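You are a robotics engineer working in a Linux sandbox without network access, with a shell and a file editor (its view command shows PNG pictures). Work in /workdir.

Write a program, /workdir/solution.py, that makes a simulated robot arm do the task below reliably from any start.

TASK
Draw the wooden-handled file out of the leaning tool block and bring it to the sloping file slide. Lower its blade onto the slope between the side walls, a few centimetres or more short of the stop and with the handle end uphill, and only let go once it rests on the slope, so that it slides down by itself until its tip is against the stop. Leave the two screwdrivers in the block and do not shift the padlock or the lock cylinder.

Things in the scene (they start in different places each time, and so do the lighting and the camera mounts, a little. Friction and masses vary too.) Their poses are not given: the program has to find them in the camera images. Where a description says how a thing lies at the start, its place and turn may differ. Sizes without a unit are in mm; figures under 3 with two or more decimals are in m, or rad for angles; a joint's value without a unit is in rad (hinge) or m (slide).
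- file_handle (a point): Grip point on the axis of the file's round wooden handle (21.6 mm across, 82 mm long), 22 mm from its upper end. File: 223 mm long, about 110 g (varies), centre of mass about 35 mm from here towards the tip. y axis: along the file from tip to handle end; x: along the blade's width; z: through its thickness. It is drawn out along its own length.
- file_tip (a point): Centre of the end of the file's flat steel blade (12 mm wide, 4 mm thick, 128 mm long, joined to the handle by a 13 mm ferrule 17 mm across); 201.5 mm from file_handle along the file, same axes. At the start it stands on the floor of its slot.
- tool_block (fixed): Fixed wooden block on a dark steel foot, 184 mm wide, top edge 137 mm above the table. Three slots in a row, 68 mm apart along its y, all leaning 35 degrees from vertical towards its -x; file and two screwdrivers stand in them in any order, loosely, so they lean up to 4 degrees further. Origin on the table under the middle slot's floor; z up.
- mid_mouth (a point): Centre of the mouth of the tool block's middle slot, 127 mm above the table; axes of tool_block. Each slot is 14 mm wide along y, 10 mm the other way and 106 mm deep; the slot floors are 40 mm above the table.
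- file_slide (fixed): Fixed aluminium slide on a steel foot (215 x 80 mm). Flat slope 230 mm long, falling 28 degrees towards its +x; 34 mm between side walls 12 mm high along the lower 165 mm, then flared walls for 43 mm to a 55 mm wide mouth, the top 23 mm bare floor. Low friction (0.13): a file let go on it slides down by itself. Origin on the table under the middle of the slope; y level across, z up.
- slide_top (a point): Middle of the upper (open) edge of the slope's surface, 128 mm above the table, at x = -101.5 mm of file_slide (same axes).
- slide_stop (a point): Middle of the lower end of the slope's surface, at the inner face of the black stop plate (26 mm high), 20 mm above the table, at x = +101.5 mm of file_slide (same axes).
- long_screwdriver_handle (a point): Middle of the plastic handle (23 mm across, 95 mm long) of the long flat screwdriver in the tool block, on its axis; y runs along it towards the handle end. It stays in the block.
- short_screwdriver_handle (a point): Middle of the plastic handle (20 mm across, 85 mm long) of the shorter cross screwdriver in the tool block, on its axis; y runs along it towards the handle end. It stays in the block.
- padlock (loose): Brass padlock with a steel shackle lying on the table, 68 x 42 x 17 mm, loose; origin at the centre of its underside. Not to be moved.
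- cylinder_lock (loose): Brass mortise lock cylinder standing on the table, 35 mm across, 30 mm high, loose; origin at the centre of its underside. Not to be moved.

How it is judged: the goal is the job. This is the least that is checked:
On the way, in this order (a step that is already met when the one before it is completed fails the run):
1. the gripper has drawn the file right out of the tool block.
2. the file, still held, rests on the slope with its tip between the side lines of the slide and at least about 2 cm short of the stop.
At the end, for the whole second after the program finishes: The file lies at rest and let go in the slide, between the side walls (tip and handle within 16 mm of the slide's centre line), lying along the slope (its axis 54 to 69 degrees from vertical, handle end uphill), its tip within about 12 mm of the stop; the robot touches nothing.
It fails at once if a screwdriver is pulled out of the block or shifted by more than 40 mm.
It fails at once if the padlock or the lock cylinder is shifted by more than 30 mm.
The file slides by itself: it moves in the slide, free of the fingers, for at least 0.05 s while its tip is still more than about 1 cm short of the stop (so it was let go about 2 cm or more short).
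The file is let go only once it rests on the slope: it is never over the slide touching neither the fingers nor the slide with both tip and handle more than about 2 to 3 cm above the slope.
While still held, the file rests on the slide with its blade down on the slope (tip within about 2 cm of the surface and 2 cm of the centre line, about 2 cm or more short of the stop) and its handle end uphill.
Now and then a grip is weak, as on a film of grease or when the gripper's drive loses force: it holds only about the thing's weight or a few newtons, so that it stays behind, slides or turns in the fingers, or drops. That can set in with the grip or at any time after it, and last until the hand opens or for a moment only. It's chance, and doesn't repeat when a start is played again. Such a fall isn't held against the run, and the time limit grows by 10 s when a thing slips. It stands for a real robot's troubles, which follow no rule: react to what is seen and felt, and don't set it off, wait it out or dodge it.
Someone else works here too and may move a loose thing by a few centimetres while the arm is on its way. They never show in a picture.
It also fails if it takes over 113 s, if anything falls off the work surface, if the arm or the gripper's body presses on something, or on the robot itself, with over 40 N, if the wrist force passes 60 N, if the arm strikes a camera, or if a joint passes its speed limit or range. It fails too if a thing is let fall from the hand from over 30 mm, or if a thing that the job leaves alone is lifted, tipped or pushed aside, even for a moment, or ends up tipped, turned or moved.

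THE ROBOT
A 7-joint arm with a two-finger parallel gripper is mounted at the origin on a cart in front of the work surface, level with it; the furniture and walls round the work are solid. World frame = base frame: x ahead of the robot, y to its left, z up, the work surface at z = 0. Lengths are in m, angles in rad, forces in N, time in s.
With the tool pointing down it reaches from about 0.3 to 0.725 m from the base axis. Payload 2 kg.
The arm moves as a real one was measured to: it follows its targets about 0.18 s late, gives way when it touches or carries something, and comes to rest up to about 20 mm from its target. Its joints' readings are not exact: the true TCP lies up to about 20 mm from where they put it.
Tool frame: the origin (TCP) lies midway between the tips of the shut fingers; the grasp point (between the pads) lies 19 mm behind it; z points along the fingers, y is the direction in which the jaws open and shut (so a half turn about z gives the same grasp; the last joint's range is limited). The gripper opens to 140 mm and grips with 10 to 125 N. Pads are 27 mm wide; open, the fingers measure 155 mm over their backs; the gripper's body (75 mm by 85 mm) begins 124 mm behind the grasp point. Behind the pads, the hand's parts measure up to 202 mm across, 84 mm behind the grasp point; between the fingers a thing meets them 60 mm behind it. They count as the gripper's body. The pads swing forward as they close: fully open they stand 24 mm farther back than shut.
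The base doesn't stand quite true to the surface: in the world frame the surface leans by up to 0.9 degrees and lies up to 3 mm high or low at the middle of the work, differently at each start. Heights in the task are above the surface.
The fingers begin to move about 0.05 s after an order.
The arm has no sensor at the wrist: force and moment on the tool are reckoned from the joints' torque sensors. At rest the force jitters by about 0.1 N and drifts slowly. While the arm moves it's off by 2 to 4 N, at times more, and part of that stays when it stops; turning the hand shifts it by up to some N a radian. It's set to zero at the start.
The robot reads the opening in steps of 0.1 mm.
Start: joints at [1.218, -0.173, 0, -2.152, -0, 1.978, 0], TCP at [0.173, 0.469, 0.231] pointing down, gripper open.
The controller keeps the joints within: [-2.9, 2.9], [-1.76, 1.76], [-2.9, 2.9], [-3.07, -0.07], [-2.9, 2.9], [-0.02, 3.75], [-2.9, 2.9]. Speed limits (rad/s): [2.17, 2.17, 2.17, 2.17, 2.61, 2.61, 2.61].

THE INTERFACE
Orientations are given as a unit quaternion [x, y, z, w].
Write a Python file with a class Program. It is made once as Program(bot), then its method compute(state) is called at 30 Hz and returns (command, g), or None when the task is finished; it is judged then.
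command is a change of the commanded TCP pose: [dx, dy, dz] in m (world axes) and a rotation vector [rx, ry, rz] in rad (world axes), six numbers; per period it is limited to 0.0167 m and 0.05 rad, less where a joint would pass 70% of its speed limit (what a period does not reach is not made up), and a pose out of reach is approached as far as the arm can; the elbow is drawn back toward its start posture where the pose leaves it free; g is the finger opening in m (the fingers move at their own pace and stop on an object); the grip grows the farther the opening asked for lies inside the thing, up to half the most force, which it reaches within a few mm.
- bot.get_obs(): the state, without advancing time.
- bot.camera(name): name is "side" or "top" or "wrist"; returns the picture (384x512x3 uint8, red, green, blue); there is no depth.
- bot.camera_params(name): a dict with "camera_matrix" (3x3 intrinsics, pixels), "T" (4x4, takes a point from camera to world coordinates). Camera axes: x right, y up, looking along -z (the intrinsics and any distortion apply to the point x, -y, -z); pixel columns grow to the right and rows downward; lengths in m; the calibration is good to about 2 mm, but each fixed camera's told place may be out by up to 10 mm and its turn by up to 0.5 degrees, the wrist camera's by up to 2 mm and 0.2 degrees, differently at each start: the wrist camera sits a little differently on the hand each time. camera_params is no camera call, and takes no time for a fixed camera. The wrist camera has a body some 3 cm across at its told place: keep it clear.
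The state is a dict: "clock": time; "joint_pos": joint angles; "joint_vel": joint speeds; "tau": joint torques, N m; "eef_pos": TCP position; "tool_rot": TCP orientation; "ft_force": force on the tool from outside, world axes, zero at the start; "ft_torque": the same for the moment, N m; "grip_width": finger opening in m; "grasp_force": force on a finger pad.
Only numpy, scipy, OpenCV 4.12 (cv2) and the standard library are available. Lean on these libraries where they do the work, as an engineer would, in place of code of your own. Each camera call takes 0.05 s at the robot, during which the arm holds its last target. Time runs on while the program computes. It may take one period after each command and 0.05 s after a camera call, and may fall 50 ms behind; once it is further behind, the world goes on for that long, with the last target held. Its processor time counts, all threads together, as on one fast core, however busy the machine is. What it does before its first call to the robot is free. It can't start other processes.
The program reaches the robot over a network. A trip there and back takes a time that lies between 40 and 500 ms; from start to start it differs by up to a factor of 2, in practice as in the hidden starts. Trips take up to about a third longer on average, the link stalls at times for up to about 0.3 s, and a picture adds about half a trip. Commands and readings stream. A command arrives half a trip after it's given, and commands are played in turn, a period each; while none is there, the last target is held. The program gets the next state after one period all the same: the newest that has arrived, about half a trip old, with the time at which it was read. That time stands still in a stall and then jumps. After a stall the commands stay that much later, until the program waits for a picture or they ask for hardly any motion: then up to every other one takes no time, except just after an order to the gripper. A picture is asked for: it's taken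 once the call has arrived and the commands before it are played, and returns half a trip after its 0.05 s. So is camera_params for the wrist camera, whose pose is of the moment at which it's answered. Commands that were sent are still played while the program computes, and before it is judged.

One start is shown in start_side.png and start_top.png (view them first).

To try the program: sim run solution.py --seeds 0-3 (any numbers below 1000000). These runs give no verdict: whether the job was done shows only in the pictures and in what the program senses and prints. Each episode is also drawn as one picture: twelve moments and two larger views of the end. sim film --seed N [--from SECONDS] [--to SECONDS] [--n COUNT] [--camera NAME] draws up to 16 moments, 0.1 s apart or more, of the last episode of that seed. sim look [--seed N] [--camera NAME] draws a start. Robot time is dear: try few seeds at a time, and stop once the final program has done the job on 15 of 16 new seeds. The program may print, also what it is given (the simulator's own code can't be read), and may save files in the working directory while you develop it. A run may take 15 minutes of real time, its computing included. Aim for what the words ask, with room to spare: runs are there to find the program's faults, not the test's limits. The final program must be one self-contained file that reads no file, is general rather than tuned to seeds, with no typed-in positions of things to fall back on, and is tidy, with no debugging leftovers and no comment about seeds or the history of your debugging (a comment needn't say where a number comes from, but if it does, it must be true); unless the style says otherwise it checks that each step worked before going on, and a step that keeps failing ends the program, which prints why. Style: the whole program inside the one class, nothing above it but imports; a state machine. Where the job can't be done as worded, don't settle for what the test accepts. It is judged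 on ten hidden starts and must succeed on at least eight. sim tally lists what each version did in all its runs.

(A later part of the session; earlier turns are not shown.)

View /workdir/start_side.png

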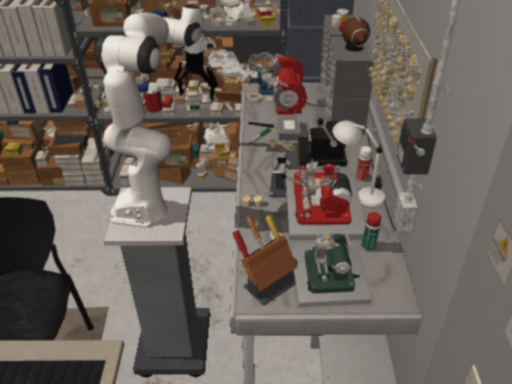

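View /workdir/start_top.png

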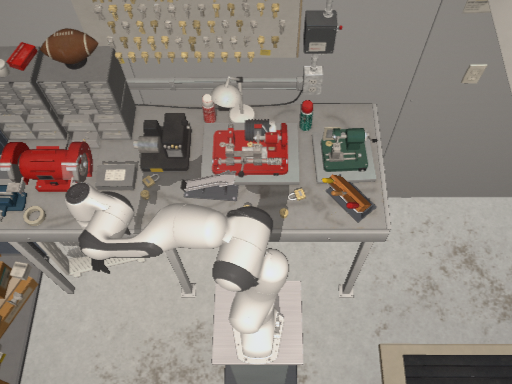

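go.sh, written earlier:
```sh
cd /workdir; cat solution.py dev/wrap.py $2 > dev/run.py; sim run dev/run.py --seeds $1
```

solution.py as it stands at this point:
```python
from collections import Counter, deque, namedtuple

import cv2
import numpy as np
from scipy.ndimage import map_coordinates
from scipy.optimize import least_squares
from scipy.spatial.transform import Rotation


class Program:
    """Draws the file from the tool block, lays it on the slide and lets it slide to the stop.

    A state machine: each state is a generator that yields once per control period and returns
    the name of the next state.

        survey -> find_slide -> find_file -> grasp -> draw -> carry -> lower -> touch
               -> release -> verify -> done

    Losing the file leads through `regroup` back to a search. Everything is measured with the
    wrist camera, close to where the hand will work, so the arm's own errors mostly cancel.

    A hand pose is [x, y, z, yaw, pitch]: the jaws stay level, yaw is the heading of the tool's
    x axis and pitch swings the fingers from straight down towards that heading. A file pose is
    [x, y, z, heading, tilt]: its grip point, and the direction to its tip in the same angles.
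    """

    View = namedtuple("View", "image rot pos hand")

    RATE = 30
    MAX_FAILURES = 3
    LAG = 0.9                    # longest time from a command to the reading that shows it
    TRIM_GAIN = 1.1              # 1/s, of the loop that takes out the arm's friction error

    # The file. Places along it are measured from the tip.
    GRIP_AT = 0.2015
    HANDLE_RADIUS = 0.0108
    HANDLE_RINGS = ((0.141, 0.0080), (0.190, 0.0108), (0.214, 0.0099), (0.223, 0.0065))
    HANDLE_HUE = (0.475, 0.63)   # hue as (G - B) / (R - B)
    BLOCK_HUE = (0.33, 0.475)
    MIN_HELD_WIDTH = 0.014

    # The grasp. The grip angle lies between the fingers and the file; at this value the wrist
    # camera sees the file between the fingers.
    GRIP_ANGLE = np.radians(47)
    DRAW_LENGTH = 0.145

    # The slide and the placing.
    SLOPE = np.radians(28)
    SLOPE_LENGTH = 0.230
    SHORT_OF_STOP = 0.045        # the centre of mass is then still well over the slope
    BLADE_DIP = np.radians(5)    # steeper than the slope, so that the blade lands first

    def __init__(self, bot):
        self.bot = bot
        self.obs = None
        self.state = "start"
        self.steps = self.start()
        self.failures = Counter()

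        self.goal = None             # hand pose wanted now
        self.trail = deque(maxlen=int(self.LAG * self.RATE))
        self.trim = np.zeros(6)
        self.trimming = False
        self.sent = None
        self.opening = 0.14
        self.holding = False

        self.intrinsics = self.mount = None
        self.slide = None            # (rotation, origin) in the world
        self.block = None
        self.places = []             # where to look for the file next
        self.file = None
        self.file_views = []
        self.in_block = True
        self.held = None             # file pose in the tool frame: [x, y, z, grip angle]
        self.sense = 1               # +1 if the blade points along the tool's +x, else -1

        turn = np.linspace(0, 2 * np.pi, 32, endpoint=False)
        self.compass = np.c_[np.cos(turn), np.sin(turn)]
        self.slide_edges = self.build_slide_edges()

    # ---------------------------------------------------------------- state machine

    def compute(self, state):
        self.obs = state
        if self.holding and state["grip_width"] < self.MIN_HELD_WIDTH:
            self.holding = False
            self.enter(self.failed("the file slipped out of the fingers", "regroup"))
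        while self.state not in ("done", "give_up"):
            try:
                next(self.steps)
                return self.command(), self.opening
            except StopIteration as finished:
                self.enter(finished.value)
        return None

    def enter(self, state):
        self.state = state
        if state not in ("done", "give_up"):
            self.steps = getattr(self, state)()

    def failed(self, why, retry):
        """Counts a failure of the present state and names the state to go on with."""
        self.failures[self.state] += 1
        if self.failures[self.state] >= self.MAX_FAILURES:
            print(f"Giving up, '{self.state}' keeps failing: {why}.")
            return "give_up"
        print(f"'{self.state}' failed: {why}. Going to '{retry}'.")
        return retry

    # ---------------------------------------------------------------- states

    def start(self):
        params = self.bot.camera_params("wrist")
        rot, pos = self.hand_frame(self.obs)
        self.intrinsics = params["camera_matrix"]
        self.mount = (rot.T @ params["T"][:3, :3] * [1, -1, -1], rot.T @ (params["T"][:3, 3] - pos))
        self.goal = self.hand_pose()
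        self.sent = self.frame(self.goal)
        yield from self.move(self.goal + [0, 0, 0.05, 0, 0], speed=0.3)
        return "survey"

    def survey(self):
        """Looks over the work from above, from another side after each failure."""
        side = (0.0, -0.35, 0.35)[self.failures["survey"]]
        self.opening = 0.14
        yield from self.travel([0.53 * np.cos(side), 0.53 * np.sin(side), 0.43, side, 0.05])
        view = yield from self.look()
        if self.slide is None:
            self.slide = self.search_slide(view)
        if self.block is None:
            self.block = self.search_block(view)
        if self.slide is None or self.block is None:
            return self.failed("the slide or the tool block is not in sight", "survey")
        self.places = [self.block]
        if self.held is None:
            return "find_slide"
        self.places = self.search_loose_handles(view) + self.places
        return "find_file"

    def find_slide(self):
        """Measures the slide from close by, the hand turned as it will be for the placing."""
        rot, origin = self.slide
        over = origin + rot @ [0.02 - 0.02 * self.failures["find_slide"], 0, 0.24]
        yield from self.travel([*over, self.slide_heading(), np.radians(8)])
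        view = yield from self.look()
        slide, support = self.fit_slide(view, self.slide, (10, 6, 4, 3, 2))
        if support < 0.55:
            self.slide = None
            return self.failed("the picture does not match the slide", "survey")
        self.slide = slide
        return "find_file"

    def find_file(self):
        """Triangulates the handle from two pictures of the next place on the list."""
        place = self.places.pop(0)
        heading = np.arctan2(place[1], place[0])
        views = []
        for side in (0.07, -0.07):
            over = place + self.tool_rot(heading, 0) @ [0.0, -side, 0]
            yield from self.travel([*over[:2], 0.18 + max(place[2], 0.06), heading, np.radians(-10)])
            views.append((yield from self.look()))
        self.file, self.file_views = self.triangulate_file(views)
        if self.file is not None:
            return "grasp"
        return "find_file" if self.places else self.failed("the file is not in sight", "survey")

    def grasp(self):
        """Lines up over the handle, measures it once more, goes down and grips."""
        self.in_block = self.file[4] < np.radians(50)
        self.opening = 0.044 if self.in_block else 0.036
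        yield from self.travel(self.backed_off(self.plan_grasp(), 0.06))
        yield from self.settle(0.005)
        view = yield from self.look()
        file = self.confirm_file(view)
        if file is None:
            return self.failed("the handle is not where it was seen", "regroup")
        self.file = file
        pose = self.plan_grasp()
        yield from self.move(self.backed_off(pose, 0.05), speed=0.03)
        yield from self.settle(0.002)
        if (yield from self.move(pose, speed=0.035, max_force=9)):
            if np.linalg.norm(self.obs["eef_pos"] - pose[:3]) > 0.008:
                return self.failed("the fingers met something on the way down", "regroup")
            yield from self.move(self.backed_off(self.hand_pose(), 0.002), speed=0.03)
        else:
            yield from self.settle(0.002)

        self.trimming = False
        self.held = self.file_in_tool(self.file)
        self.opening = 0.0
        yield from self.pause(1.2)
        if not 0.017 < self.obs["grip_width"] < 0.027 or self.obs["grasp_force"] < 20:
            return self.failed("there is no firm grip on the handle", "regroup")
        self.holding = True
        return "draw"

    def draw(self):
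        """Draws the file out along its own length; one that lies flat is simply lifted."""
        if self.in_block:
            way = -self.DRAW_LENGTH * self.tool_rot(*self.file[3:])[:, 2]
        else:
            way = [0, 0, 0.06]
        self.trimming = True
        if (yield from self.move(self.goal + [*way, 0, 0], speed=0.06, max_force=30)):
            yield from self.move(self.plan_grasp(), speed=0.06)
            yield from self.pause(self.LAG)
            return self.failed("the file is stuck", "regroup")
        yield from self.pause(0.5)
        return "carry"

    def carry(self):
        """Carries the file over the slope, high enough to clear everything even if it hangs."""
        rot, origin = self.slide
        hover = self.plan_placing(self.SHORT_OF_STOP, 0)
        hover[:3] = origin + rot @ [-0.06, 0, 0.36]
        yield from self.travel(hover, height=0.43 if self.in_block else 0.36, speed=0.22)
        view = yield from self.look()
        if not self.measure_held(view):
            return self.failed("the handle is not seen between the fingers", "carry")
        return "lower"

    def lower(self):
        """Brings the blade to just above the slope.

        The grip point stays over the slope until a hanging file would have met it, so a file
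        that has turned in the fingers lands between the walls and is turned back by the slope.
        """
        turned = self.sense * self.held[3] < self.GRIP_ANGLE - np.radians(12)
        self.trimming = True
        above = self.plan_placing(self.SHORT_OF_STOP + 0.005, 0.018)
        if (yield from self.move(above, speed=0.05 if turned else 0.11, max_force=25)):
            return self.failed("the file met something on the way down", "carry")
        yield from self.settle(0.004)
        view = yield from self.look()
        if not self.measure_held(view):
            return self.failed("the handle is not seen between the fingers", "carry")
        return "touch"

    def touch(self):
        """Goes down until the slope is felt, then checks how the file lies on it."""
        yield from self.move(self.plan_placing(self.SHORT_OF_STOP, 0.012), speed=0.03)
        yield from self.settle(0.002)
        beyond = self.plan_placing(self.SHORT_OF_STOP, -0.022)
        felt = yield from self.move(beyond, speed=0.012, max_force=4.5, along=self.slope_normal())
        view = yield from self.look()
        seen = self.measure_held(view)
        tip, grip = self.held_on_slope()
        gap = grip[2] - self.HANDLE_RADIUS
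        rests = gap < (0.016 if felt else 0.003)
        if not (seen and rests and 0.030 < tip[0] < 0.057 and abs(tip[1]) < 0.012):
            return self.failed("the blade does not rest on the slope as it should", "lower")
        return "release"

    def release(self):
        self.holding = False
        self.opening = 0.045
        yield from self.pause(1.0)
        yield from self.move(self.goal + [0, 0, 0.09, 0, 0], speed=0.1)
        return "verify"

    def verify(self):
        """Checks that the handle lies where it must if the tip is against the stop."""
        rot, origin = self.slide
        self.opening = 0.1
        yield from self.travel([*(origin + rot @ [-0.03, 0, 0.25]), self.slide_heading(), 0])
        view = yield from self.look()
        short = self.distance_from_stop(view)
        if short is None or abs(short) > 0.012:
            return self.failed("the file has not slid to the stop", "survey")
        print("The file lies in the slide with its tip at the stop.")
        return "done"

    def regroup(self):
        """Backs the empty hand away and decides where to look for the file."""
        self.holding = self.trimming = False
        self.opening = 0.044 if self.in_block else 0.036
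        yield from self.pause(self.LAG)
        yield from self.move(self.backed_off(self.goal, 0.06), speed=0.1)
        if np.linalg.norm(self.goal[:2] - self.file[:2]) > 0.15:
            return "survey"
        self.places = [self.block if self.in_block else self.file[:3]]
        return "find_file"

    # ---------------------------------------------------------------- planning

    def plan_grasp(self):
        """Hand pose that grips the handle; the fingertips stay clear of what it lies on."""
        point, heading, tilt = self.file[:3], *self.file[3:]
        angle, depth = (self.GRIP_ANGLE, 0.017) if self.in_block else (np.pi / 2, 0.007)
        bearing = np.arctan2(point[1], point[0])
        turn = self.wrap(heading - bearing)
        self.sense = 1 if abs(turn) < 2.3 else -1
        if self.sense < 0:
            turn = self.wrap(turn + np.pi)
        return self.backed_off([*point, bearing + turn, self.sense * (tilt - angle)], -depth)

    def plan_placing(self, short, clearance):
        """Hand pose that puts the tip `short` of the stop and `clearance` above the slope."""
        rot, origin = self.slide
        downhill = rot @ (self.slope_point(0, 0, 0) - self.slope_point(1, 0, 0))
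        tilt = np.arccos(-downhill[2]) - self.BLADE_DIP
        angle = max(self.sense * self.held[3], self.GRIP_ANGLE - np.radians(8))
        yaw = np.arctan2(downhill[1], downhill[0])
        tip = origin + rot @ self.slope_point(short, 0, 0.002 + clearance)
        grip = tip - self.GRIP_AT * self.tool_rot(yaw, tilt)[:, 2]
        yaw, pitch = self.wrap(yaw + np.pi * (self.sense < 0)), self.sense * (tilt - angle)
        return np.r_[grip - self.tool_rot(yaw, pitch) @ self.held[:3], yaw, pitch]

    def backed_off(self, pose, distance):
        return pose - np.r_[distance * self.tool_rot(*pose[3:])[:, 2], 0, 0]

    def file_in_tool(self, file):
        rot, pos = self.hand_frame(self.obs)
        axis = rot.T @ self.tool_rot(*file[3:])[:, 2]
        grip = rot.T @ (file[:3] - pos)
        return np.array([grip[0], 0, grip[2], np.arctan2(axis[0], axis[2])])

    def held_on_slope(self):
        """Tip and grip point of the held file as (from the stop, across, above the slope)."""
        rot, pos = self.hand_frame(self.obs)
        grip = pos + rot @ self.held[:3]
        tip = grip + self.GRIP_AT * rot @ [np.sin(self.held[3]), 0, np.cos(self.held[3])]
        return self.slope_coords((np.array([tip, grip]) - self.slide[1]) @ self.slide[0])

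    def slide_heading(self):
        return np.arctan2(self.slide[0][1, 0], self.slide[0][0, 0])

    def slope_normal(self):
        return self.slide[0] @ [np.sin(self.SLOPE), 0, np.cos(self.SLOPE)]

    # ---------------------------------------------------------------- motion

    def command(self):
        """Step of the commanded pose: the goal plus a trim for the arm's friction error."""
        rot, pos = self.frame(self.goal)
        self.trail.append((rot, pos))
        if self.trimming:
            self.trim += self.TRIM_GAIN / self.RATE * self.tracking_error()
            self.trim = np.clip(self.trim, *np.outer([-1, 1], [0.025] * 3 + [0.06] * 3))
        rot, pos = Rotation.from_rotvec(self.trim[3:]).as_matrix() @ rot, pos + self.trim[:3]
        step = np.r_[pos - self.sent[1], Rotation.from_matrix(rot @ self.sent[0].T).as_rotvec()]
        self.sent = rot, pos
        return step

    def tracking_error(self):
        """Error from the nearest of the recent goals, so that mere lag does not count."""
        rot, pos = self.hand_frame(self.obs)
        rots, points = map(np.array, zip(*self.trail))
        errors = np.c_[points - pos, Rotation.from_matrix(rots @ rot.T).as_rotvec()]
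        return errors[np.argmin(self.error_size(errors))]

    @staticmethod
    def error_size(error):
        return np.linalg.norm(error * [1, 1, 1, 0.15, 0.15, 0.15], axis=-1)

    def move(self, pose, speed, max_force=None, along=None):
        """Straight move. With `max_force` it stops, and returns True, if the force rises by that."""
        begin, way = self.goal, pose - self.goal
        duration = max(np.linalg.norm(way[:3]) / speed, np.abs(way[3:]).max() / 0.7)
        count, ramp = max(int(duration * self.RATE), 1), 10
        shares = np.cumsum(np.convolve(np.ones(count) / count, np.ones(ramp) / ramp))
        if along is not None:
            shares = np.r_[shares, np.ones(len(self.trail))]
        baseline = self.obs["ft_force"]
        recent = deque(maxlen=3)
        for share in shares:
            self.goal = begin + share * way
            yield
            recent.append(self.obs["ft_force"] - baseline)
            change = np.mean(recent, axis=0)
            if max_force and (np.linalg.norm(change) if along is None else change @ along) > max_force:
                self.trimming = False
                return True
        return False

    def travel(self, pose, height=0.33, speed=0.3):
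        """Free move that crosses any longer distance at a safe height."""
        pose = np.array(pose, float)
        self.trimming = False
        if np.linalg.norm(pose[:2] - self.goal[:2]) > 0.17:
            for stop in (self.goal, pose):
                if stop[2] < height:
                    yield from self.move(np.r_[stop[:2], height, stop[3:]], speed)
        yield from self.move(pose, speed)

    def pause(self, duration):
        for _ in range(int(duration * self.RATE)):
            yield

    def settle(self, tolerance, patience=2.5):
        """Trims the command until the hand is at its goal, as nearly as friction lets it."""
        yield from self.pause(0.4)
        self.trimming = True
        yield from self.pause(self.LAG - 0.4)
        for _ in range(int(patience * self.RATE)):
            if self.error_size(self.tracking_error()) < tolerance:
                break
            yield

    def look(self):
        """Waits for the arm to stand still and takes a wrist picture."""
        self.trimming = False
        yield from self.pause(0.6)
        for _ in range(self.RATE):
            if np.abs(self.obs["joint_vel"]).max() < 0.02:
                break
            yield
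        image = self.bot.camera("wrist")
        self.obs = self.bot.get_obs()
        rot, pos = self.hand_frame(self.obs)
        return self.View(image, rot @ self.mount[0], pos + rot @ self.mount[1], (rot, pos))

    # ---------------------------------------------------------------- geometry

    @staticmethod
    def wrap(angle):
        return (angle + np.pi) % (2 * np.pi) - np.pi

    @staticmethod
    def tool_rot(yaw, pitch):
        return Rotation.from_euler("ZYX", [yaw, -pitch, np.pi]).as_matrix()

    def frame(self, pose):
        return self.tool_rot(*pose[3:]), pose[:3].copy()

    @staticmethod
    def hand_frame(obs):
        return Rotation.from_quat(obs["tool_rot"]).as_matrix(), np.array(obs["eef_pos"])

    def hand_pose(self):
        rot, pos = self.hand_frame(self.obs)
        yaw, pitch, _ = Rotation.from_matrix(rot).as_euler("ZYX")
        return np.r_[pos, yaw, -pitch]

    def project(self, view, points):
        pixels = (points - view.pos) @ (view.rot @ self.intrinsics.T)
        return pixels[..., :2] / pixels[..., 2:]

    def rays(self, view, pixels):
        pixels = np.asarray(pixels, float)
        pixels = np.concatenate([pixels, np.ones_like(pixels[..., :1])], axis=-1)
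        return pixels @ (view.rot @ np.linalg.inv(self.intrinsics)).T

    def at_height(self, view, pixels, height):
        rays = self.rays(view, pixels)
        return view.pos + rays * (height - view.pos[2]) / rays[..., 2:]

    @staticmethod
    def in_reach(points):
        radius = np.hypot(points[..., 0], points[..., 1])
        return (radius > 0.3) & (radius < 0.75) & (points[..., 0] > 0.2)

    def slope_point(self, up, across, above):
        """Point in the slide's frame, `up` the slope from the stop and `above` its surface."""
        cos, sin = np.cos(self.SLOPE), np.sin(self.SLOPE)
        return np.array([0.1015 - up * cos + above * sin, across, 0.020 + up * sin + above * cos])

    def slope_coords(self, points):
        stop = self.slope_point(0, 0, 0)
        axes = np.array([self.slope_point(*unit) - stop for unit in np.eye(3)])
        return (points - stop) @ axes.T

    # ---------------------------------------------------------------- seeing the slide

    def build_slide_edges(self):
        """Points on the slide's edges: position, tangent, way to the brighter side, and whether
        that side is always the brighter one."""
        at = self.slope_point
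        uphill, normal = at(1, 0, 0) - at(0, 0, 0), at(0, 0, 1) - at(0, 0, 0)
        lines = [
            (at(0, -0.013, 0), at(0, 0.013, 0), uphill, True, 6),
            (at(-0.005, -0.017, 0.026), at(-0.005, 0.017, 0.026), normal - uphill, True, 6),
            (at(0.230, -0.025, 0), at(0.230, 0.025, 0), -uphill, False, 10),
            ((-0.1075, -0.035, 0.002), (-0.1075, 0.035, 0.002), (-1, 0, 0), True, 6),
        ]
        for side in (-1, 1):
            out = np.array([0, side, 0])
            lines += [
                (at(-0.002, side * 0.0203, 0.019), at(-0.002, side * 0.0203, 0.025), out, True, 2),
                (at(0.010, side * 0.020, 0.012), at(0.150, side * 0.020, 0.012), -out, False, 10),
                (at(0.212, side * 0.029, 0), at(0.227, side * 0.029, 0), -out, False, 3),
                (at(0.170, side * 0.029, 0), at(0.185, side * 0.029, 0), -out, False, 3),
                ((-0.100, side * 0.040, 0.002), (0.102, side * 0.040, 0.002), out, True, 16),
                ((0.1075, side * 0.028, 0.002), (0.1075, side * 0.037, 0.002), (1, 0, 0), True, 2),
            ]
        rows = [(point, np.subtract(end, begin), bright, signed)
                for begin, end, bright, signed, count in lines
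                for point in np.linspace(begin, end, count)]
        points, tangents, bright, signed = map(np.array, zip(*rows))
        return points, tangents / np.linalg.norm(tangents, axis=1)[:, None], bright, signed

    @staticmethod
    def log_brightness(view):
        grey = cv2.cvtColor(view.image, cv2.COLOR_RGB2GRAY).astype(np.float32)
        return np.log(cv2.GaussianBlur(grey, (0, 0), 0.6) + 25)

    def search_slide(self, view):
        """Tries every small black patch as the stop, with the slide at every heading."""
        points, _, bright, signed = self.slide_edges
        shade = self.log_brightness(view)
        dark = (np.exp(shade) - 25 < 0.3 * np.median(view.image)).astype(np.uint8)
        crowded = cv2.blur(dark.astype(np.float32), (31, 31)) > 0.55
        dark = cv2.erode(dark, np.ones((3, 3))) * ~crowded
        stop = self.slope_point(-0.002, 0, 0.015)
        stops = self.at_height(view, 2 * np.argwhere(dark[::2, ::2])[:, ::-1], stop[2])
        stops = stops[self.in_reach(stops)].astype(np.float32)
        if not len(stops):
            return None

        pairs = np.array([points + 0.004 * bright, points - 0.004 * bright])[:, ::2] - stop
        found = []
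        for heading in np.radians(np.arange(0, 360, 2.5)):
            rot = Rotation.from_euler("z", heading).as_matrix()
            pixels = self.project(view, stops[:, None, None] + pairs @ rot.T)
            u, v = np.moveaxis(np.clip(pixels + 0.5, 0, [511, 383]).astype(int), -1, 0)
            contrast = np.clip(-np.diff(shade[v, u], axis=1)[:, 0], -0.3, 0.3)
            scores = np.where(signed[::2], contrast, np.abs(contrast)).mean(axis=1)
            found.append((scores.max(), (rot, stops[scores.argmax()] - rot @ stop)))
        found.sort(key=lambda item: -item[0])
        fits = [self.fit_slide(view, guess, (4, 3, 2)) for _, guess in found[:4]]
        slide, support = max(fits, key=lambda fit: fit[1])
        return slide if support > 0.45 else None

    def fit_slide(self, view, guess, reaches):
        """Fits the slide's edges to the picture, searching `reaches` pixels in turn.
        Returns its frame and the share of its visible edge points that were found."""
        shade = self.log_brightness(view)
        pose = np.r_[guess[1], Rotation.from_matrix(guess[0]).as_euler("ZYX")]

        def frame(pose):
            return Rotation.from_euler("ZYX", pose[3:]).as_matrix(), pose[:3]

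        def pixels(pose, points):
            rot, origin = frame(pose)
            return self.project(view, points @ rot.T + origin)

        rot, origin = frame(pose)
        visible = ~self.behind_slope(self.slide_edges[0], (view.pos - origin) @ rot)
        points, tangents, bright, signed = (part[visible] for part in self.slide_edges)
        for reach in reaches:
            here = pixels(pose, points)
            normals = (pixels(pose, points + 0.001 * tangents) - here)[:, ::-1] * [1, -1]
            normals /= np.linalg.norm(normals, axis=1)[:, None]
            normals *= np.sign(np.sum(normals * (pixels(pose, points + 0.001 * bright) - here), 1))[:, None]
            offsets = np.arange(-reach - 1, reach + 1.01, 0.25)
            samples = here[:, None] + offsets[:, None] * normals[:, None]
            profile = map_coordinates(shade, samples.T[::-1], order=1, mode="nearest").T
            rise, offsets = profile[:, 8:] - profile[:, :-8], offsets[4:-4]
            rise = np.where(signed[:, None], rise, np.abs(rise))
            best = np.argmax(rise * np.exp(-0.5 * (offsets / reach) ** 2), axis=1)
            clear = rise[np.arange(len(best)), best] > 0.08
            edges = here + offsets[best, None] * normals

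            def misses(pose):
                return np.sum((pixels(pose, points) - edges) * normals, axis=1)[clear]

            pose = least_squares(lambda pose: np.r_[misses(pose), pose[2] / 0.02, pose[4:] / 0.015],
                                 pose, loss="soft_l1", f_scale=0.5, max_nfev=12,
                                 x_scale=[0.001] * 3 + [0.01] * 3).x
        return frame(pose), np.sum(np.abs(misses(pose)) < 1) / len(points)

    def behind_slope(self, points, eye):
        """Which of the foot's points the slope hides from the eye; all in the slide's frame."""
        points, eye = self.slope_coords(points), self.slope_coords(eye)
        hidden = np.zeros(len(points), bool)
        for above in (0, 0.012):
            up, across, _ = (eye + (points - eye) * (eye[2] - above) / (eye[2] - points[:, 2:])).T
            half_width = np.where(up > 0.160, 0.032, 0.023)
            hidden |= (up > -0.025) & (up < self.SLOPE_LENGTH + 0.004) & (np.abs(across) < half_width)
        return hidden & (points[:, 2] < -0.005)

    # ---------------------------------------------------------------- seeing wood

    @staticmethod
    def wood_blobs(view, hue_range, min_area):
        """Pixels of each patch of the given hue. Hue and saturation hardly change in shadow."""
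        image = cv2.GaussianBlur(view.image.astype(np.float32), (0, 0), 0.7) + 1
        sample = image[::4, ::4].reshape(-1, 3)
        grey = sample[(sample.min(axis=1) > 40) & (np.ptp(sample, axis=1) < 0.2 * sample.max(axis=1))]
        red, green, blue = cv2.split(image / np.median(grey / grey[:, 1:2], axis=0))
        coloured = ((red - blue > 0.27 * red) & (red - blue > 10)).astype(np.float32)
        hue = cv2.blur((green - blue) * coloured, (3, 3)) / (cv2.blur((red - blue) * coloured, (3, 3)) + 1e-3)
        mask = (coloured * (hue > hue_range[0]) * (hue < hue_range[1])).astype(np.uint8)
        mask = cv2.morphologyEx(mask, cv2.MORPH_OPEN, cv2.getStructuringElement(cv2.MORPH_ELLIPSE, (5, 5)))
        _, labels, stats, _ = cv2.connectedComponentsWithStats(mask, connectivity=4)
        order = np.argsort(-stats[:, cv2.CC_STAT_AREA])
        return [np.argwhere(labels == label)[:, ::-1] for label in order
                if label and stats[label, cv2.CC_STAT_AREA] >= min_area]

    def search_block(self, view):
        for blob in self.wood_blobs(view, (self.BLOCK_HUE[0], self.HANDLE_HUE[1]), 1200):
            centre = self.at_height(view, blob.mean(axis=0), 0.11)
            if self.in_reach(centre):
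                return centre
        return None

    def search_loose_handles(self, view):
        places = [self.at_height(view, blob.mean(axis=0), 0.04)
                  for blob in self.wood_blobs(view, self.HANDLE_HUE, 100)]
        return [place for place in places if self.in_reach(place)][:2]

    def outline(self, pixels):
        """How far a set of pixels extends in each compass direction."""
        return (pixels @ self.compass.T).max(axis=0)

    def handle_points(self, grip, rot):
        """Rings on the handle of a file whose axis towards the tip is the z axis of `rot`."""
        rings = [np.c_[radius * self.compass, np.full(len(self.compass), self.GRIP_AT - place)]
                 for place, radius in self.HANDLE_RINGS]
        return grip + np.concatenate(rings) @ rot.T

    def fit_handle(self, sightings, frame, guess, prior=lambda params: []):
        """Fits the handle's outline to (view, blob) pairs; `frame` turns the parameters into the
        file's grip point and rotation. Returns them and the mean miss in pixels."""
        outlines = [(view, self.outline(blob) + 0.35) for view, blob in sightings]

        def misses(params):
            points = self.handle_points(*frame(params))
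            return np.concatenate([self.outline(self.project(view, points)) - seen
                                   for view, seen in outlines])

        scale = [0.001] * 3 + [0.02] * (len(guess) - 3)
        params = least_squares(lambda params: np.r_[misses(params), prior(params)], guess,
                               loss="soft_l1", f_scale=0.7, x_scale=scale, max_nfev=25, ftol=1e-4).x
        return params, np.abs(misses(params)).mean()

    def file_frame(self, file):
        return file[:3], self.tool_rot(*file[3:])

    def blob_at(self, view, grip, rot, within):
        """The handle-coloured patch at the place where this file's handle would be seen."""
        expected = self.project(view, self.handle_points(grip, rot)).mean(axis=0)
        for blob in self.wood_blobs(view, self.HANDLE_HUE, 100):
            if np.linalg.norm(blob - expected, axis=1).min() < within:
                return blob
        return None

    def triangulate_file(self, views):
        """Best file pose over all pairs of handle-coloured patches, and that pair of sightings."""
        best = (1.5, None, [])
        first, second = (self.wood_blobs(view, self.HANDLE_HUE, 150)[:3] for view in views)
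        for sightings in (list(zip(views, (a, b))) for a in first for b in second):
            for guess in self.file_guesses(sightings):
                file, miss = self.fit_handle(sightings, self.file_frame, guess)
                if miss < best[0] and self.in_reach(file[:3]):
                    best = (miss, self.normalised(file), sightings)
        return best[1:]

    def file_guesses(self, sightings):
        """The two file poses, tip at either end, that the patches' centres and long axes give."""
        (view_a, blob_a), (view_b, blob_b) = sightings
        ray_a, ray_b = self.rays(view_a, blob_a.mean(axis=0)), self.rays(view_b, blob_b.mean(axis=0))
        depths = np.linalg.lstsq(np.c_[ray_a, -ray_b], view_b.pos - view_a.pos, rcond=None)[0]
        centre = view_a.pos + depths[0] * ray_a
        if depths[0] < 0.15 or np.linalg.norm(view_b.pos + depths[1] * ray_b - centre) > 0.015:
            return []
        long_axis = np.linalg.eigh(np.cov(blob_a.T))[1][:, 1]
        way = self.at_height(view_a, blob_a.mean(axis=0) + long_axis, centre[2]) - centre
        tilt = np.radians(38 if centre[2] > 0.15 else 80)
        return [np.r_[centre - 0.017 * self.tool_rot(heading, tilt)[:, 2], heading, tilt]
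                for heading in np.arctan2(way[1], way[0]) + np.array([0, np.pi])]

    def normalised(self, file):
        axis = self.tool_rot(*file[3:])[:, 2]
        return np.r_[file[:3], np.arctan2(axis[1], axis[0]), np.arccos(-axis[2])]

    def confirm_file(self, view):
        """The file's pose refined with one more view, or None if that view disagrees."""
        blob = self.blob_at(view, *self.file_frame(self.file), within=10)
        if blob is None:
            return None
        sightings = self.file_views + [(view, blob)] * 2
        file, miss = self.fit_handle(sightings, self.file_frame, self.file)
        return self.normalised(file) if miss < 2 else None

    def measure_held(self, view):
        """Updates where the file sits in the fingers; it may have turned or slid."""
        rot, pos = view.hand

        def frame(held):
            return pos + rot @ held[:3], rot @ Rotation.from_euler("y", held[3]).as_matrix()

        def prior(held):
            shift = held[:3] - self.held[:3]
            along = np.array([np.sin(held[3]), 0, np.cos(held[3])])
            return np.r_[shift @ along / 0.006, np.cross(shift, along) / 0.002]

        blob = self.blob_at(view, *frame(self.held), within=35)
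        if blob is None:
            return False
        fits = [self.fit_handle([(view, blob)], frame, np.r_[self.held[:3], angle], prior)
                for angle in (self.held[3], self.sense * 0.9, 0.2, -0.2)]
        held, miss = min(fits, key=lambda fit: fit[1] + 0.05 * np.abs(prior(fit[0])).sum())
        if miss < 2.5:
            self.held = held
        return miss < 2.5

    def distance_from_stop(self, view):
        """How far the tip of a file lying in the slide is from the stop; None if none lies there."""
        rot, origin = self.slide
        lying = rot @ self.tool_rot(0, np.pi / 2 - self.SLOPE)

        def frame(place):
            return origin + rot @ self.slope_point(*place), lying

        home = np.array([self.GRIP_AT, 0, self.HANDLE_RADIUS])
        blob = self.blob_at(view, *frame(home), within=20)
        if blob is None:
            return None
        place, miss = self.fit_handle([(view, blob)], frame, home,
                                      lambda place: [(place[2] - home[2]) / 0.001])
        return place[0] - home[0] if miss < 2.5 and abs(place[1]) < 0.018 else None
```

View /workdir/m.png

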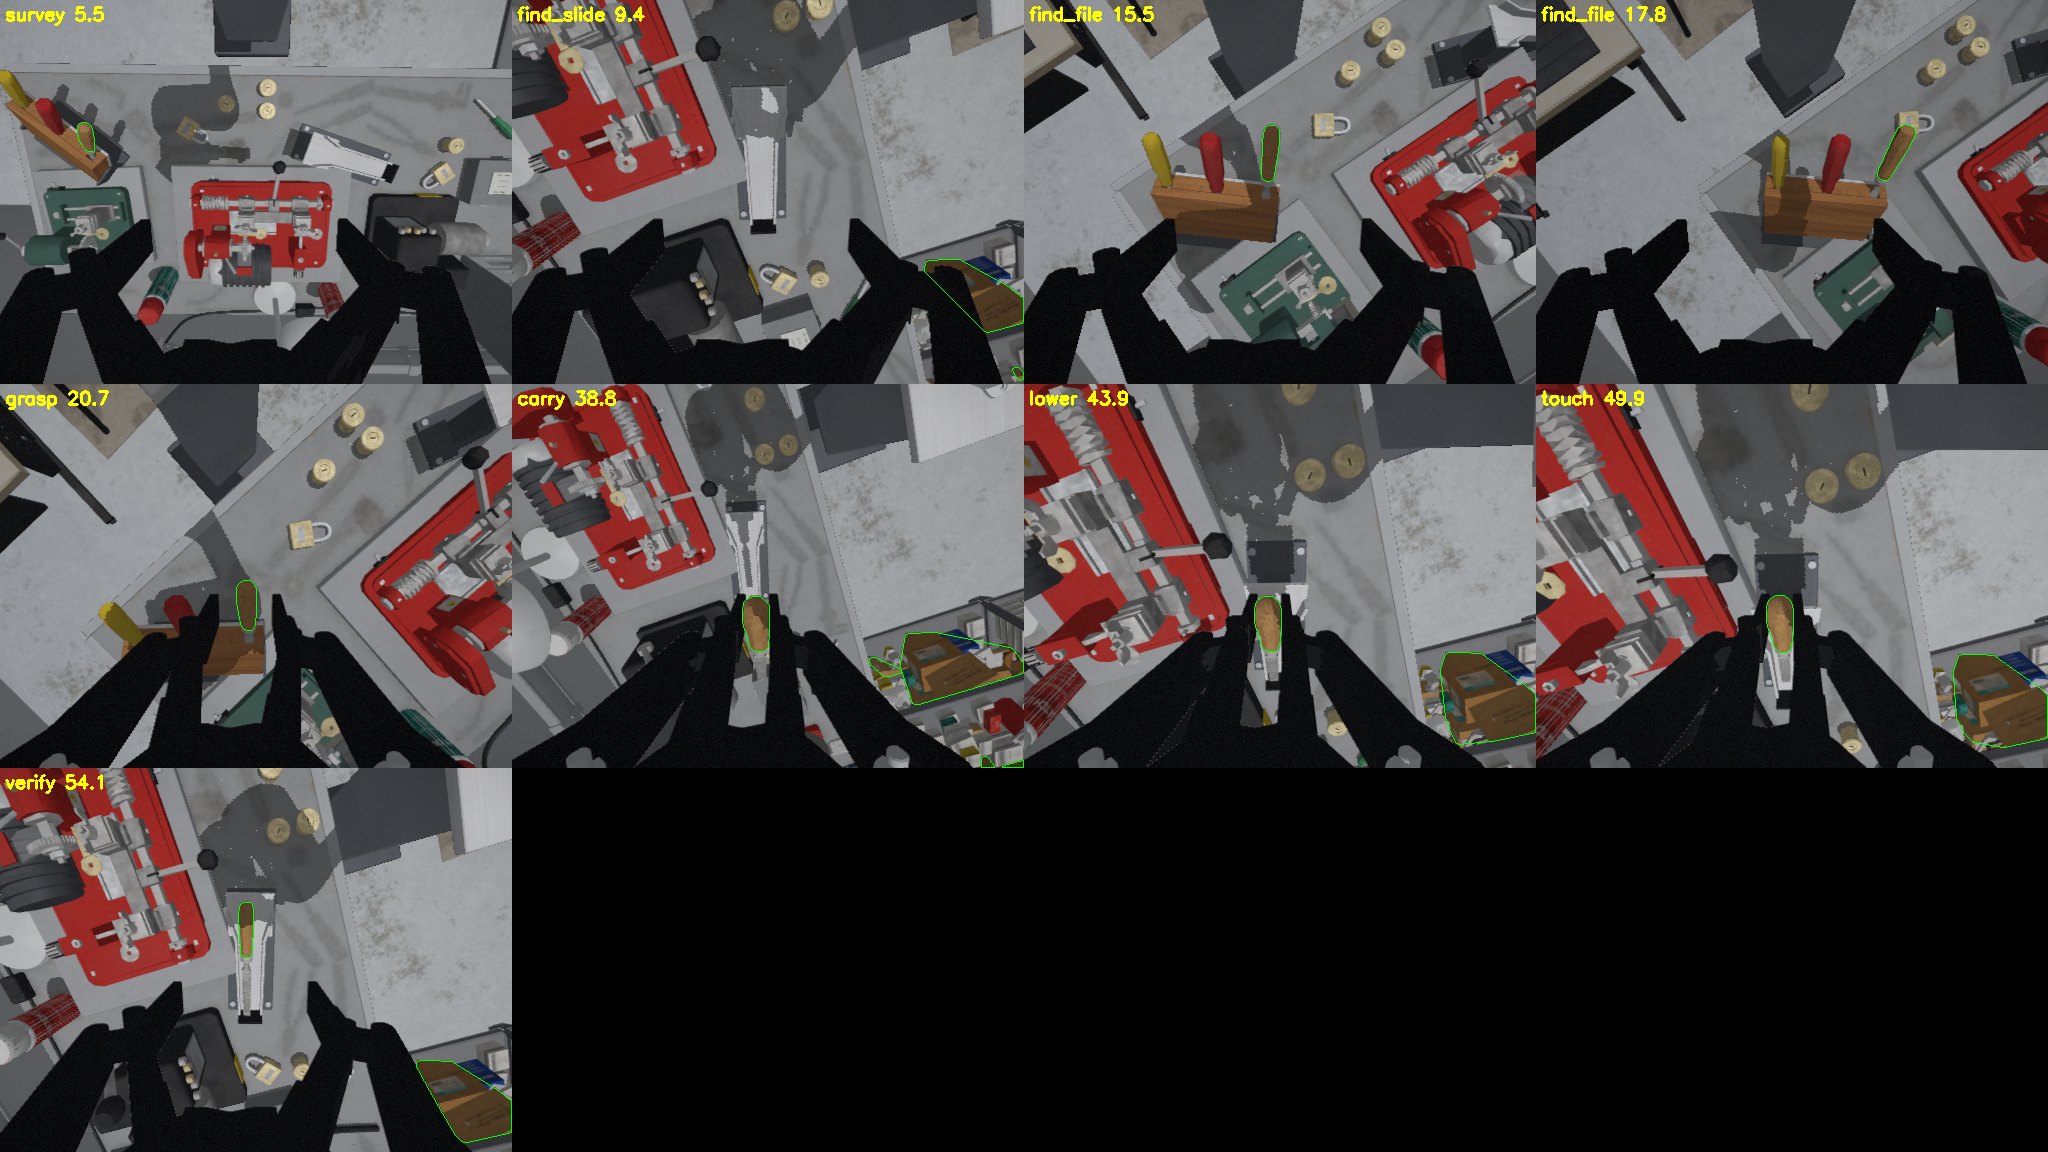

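```bash
cd /workdir; python3 -c "
from dev.show import *
d,P=load(0)
ims=[cv2.resize(d['V'][i][2][0][y:y+160,205:285,::-1],None,fx=6,fy=6,interpolation=cv2.INTER_CUBIC) for i,y in ((5,185),(6,185),(7,185),(8,115))]
cv2.imwrite('m.png',np.clip(255*(np.hstack(ims)/255.)**.7,0,255).astype(np.uint8))
v=P.View(*d['V'][7][2]);rot,pos=v.hand
for a in (44,46,48,50): print(a,P.project(v,pos+rot@(np.array([-.003,-.001,-.026])+.2015*np.array([np.sin(np.radians(a)),0,np.cos(np.radians(a))]))))
"; sim film --seed 0 --from 46 --to 51 --n 12 --camera wrist
```

View /workdir/m.png

```text
44 [249.1596 289.8609]
46 [249.0966 295.2061]
48 [249.0286 300.6163]
50 [248.9553 306.0958]
picture: /workdir/pics/part_0_0.png
```

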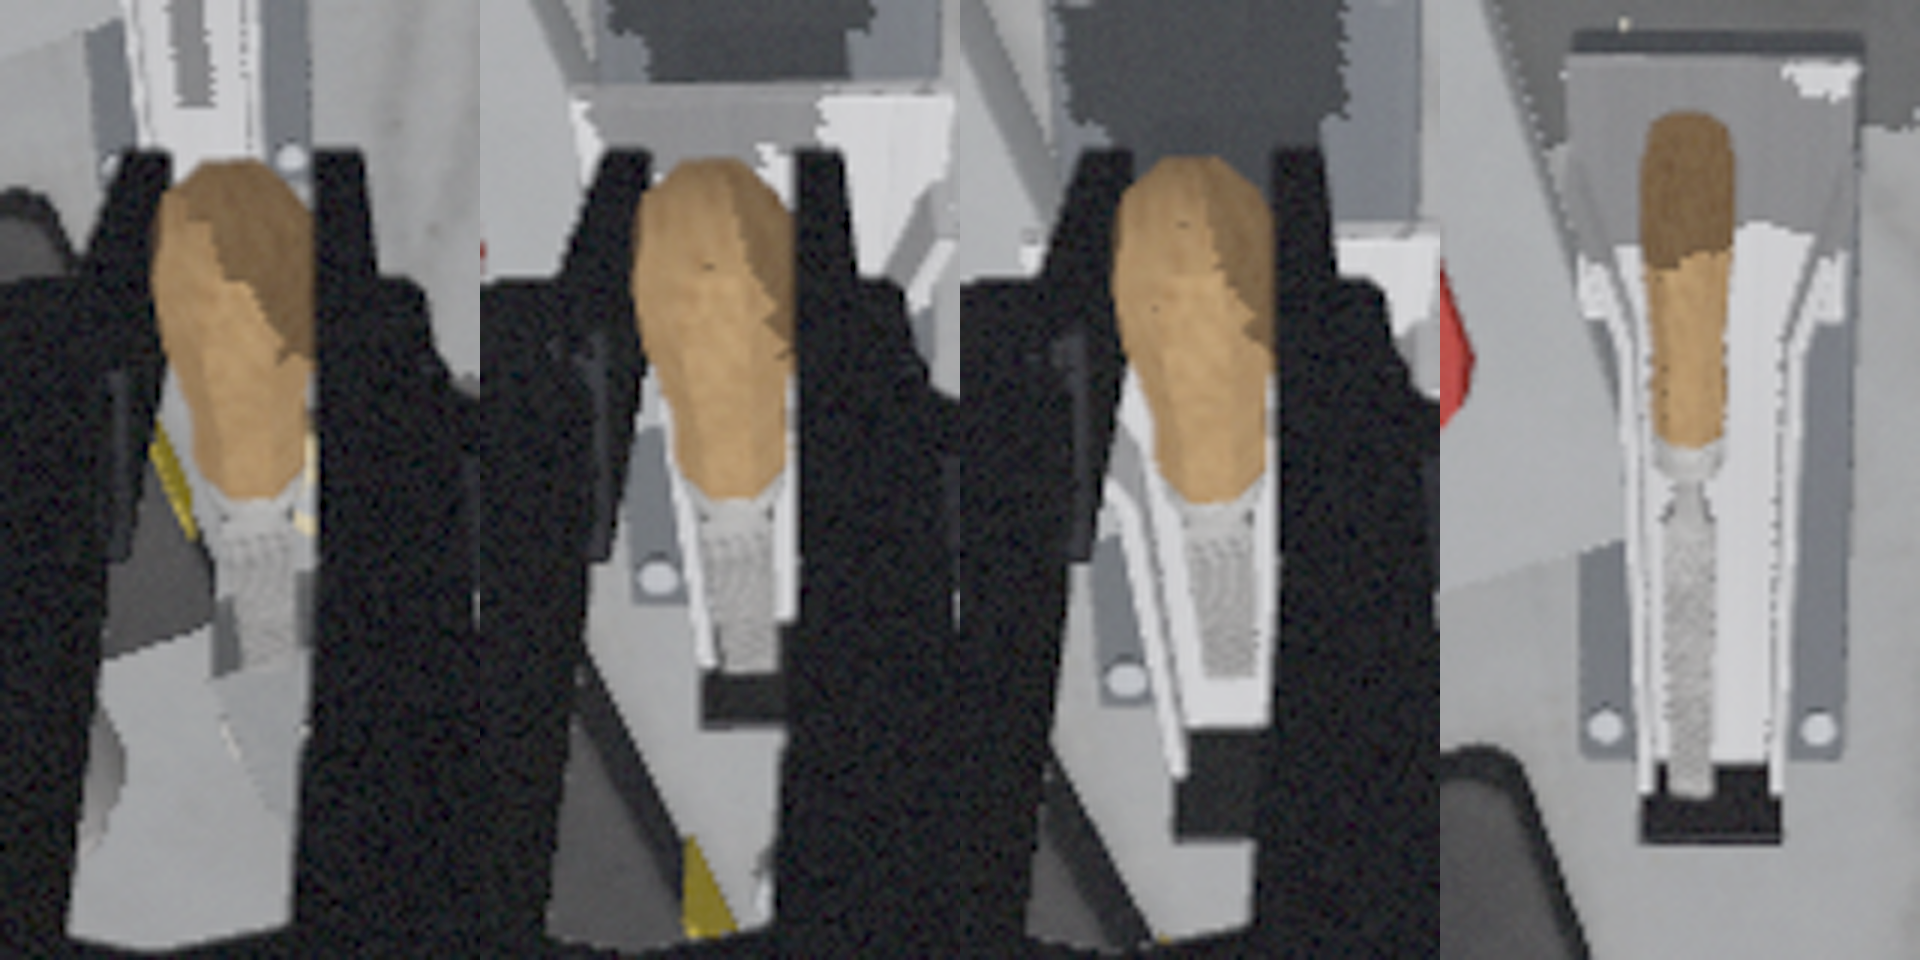

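```bash
cd /workdir; python3 - <<'E'
s=open('solution.py').read()
a=s.index('    def travel(');b=s.index('    def pause(')
s=s[:a]+'''    def travel(self, pose, height=0.33, speed=0.3):
        """Free move: up, across and down. A long way is crossed at `height` or above."""
        pose = np.array(pose, float)
        self.trimming = False
        far = np.linalg.norm(pose[:2] - self.goal[:2]) > 0.22
        level = min(max(self.goal[2], pose[2], height * far), max(height, pose[2]))
        for stop in (self.goal, pose):
            if stop[2] < level - 0.005:
                yield from self.move(np.r_[stop[:2], level, stop[3:]], speed)
        yield from self.move(pose, speed)

'''+s[b:]
s=s.replace("BLADE_DIP = np.radians(5)    #","BLADE_DIP = np.radians(6.5)  #").replace("(self.GRIP_ANGLE, 0.017)","(self.GRIP_ANGLE, 0.015)")
s=s.replace("side = (0.0, -0.35, 0.35)","side = (-0.08, 0.3, -0.45)").replace("0.43, side, 0.05","0.45, side, 0.05")
s=s.replace("self.backed_off(self.plan_grasp(), 0.06))","self.backed_off(self.plan_grasp(), 0.065))").replace("gap < (0.016 if felt","gap < (0.022 if felt")
s=s.replace("        yield from self.move(self.goal + [0, 0, 0.05, 0, 0], speed=0.3)\n        return \"survey\"","        yield\n        return \"survey\"")
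open('solution.py','w').write(s)
E
bash dev/go.sh 1-6
```

```text
seed 1: ran (13.99 s, 0.23 s of it while the program computed)
  peaks (forces smoothed over 0.04 s; joint_speed as a share of its limit): {'wrist_N': 2.13, 'joint_speed': 0.39}
  printed:
    0.3 -> survey err [-0.  0. -0.] w 0.1399 gf 0.0
    'survey' failed: the slide or the tool block is not in sight. Going to 'survey'.
    6.0 -> survey err [3.3 2.  2.8] w 0.1399 gf 0.0
    'survey' failed: the slide or the tool block is not in sight. Going to 'survey'.
    8.4 -> survey err [2.9 0.5 3.3] w 0.1399 gf 0.0
    Giving up, 'survey' keeps failing: the slide or the tool block is not in sight.
    12.4 -> give_up err [4.4 1.1 3.1] w 0.1399 gf 0.0
    /workdir/data/runs/001_79252.pkl
seed 2: ran (46.41 s, 0.38 s of it while the program computed)
  peaks (forces smoothed over 0.04 s; joint_speed as a share of its limit): {'wrist_N': 2.3, 'joint_speed': 0.41}
  printed:
    0.3 -> survey err [-0.  0. -0.] w 0.1399 gf 0.0
    6.1 -> find_slide err [3.3 2.  2.8] w 0.1399 gf 0.0
      slide [0.545  0.2394 0.012 ] [80.2  0.1 -1.1] 0.96 moved [-6. 10.  6.]
    10.8 -> find_file err [0.3 5.  5.9] w 0.1399 gf 0.0
       tri (array([ 0.4724, -0.257 ,  0.1917]), array([-54.4,  39.4])) miss [18.92, 18.88, 0.32, 3.55]
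    19.9 -> grasp err [0.3 0.4 2.4] w 0.1399 gf 0.0
       conf None miss [5.5]
    'grasp' failed: the handle is not where it was seen. Going to 'regroup'.
    24.2 -> regroup err [-1.1  0.6  0.5] w 0.044 gf 0.0
    26.0 -> find_file err [-1.1  1.  -0.3] w 0.044 gf 0.0
       tri (array([ 0.4727, -0.257 ,  0.1925]), array([-54.3,  39.5])) miss [19.06, 19.03, 0.39, 4.43]
    30.8 -> grasp err [-1.8  1.6  1.5] w 0.044 gf 0.0
       conf None miss [5.35]
    'grasp' failed: the handle is not where it was seen. Going to 'regroup'.
    34.5 -> regroup err [2.1 0.3 0.7] w 0.044 gf 0.0
    36.3 -> find_file err [1.8 1.2 0.1] w 0.044 gf 0.0
       tri (array([ 0.4727, -0.257 ,  0.1924]), array([-54.6,  39.6])) miss [18.65, 18.61, 0.35, 4.48]
    41.2 -> grasp err [-1.   1.6  1.5] w 0.044 gf 0.0
       conf None miss [5.68]
    Giving up, 'grasp' keeps failing: the handle is not where it was seen.
    44.8 -> give_up err [2.7 0.4 0.9] w 0.044 gf 0.0
    /workdir/data/runs/003_79252.pkl
seed 3: ran (65.6 s, 0.17 s of it while the program computed)
  peaks (forces smoothed over 0.04 s; joint_speed as a share of its limit): {'wrist_N': 6.3, 'joint_speed': 0.39}
  printed:
    0.3 -> survey err [-0. -0. -0.] w 0.1399 gf 0.0
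    6.2 -> find_slide err [3.3 2.  2.8] w 0.1399 gf 0.0
      slide [0.5078 0.2074 0.0112] [74.9  0.2 -2.3] 0.98 moved [-3.  9.  7.]
    10.7 -> find_file err [1.1 5.2 5.5] w 0.1399 gf 0.0
       tri (array([ 0.4539, -0.2331,  0.1908]), array([-51.3,  40.8])) miss [0.33, 3.4]
    19.5 -> grasp err [ 0.6 -0.2  2.4] w 0.1399 gf 0.0
       conf (array([ 0.455 , -0.2333,  0.1918]), array([-50.8,  42.7])) miss [1.46]
    33.9 -> draw err [-1.2 -0.9  0.9] w 0.0192 gf 60.6
    37.1 -> carry err [-3.8  0.4 -2.5] w 0.0192 gf 60.7
       held True [  0.1   0.  -16.8  46.9] [ -1.9  -0.5 -22.   45.6] tip,grip [[110.0, 8.1, 213.2], [309.5, 8.3, 242.0]] miss [0.69, 0.69, 2.1, 2.1]
    43.8 -> lower err [ 6.8 -8.9  2.9] w 0.0192 gf 60.9
       held True [ -1.9  -0.5 -22.   45.6] [ -3.2  -0.8 -24.9  45.2] tip,grip [[51.8, -3.4, 20.0], [251.9, -4.7, 43.3]] miss [0.54, 0.54, 2.12, 2.12]
    49.5 -> touch err [-4.1  0.5  1.1] w 0.0192 gf 60.9
       held True [ -3.2  -0.8 -24.9  45.2] [ -3.8  -0.8 -26.8  46.9] tip,grip [[45.5, -1.2, -3.2], [246.5, -1.1, 11.0]] miss [0.41, 0.41, 2.01, 2.01]
    59.0 -> release err [-1.  -3.9 -6.2] w 0.0192 gf 62.5
    61.1 -> verify err [-5.1  0.9  1.1] w 0.045 gf 0.0
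       stop -0.0035874471082591453 miss [0.91]
    The file lies in the slide with its tip at the stop.
    64.0 -> done err [-3.8  0.5  9.7] w 0.1001 gf 0.0
    /workdir/data/runs/004_79252.pkl
seed 4: ran (37.28 s, 0.27 s of it while the program computed)
  peaks (forces smoothed over 0.04 s; joint_speed as a share of its limit): {'wrist_N': 2.18, 'joint_speed': 0.52}
  printed:
    0.3 -> survey err [-0.  0.  0.] w 0.1399 gf 0.0
    6.3 -> find_slide err [3.2 2.  2.7] w 0.1399 gf 0.0
      slide [ 0.4986 -0.359   0.07  ] [-126.1   10.9   -1.9] 0.31 moved [12. 27. 65.]
    'find_slide' failed: the picture does not match the slide. Going to 'survey'.
    12.7 -> survey err [ 0.9 -1.   5.6] w 0.1399 gf 0.0
    18.6 -> find_slide err [-1.2  2.6 -0.3] w 0.1399 gf 0.0
      slide [ 0.4774 -0.3775  0.023 ] [-121.    -2.8   -5. ] 0.22 moved [-8.  8. 18.]
    'find_slide' failed: the picture does not match the slide. Going to 'survey'.
    24.2 -> survey err [ 1.  -1.1  5.5] w 0.1399 gf 0.0
    30.1 -> find_slide err [-2.7  2.6 -0.3] w 0.1399 gf 0.0
      slide [ 0.4794 -0.3767  0.0239] [-125.9   -3.1   -1.9] 0.34 moved [-7.  9. 19.]
    Giving up, 'find_slide' keeps failing: the picture does not match the slide.
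    35.7 -> give_up err [ 1.1 -1.2  5.4] w 0.1399 gf 0.0
    /workdir/data/runs/002_79252.pkl
seed 5: ran (74.2 s, 0.21 s of it while the program computed)
  peaks (forces smoothed over 0.04 s; joint_speed as a share of its limit): {'wrist_N': 6.15, 'joint_speed': 0.38}
  printed:
    0.3 -> survey err [-0. -0. -0.] w 0.1399 gf 0.0
    6.2 -> find_slide err [3.7 1.9 3. ] w 0.1399 gf 0.0
      slide [0.5391 0.215  0.0099] [86.5  0.  -1.3] 0.91 moved [-3.  5.  7.]
    11.0 -> find_file err [0.9 5.  5.8] w 0.1399 gf 0.0
       tri (array([ 0.4876, -0.2246,  0.19  ]), array([-50.4,  40.3])) miss [0.34, 3.5]
    20.0 -> grasp err [0.4 0.4 2.4] w 0.1399 gf 0.0
       conf None miss [7.06]
    'grasp' failed: the handle is not where it was seen. Going to 'regroup'.
    24.2 -> regroup err [-1.6  0.5  0.8] w 0.044 gf 0.0
    25.9 -> find_file err [-1.7  0.8 -0.3] w 0.044 gf 0.0
       tri (array([ 0.4881, -0.2247,  0.1912]), array([-50.3,  40. ])) miss [0.36, 4.4]
    30.7 -> grasp err [-1.9  2.5  2.4] w 0.044 gf 0.0
       conf (array([ 0.4891, -0.2248,  0.1919]), array([-50.9,  41.1])) miss [0.67]
    42.5 -> draw err [-4.1  1.2  0.1] w 0.019 gf 60.8
    45.7 -> carry err [ 2.3  3.2 -1.3] w 0.019 gf 61.0
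       held True [ -1.2   0.  -16.7  46.8] [ -6.6  -1.4 -23.6  45.4] tip,grip [[116.3, 10.8, 208.3], [315.6, 10.6, 238.2]] miss [0.63, 0.63, 1.9, 1.9]
    52.7 -> lower err [ 9.8 -5.1  4.2] w 0.019 gf 61.0
       held True [ -6.6  -1.4 -23.6  45.4] [ -7.2  -1.3 -25.4  44.8] tip,grip [[50.6, -9.3, 20.3], [250.8, -9.0, 43.6]] miss [0.46, 0.46, 1.88, 1.88]
    58.8 -> touch err [-8.7 -0.4  0.3] w 0.019 gf 61.0
       held True [ -7.2  -1.3 -25.4  44.8] [ -7.8  -1.6 -26.9  45.7] tip,grip [[46.3, -1.5, -1.4], [247.1, -0.4, 15.4]] miss [0.36, 0.36, 1.85, 1.85]
    67.5 -> release err [ -0.4  -5.5 -10.8] w 0.019 gf 63.0
    69.7 -> verify err [-7.6 -2.7  1.7] w 0.045 gf 0.0
       stop -0.003967852821167905 miss [0.65]
    The file lies in the slide with its tip at the stop.
    72.6 -> done err [-4.7 -3.1  4.2] w 0.1001 gf 0.0
    /workdir/data/runs/006_79252.pkl
seed 6: ran (46.29 s, 0.37 s of it while the program computed)
  peaks (forces smoothed over 0.04 s; joint_speed as a share of its limit): {'wrist_N': 2.36, 'joint_speed': 0.42}
  printed:
    0.3 -> survey err [0. 0. 0.] w 0.1399 gf 0.0
    6.1 -> find_slide err [3.3 2.  2.8] w 0.1399 gf 0.0
      slide [0.5247 0.2456 0.015 ] [88.3  0.8 -0.4] 0.98 moved [-5.  9.  7.]
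    11.1 -> find_file err [0.6 4.9 5.7] w 0.1399 gf 0.0
       tri (array([ 0.4725, -0.255 ,  0.1979]), array([-49. ,  39.5])) miss [21.77, 21.73, 0.38, 3.6]
    20.3 -> grasp err [0.3 0.7 2.5] w 0.1399 gf 0.0
       conf None miss [7.8]
    'grasp' failed: the handle is not where it was seen. Going to 'regroup'.
    24.2 -> regroup err [0.1 2.4 1.1] w 0.044 gf 0.0
    26.0 -> find_file err [0.  2.7 0.1] w 0.044 gf 0.0
       tri (array([ 0.4726, -0.2553,  0.199 ]), array([-49. ,  39.7])) miss [21.87, 21.85, 0.33, 3.89]
    30.7 -> grasp err [-0.8  1.   1.7] w 0.044 gf 0.0
       conf None miss [7.9]
    'grasp' failed: the handle is not where it was seen. Going to 'regroup'.
    34.4 -> regroup err [2.3 1.8 1.3] w 0.044 gf 0.0
    36.1 -> find_file err [2.2 2.3 0.1] w 0.044 gf 0.0
       tri (array([ 0.4726, -0.2556,  0.1999]), array([-48.8,  39.3])) miss [22.11, 22.04, 0.34, 3.87]
    40.9 -> grasp err [-1.1 -0.1  1.5] w 0.044 gf 0.0
       conf None miss [8.06]
    Giving up, 'grasp' keeps failing: the handle is not where it was seen.
    44.7 -> give_up err [2.5 1.1 1.3] w 0.044 gf 0.0
    /workdir/data/runs/005_79252.pkl
seed 1 drawn, picture: /workdir/pics/film_9_1.png
seed 2 drawn, picture: /workdir/pics/film_9_2.png
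seed 3 drawn, picture: /workdir/pics/film_9_3.png
seed 4 drawn, picture: /workdir/pics/film_9_4.png
seed 5 drawn, picture: /workdir/pics/film_9_5.png
seed 6 drawn, picture: /workdir/pics/film_9_6.png
6 run
```

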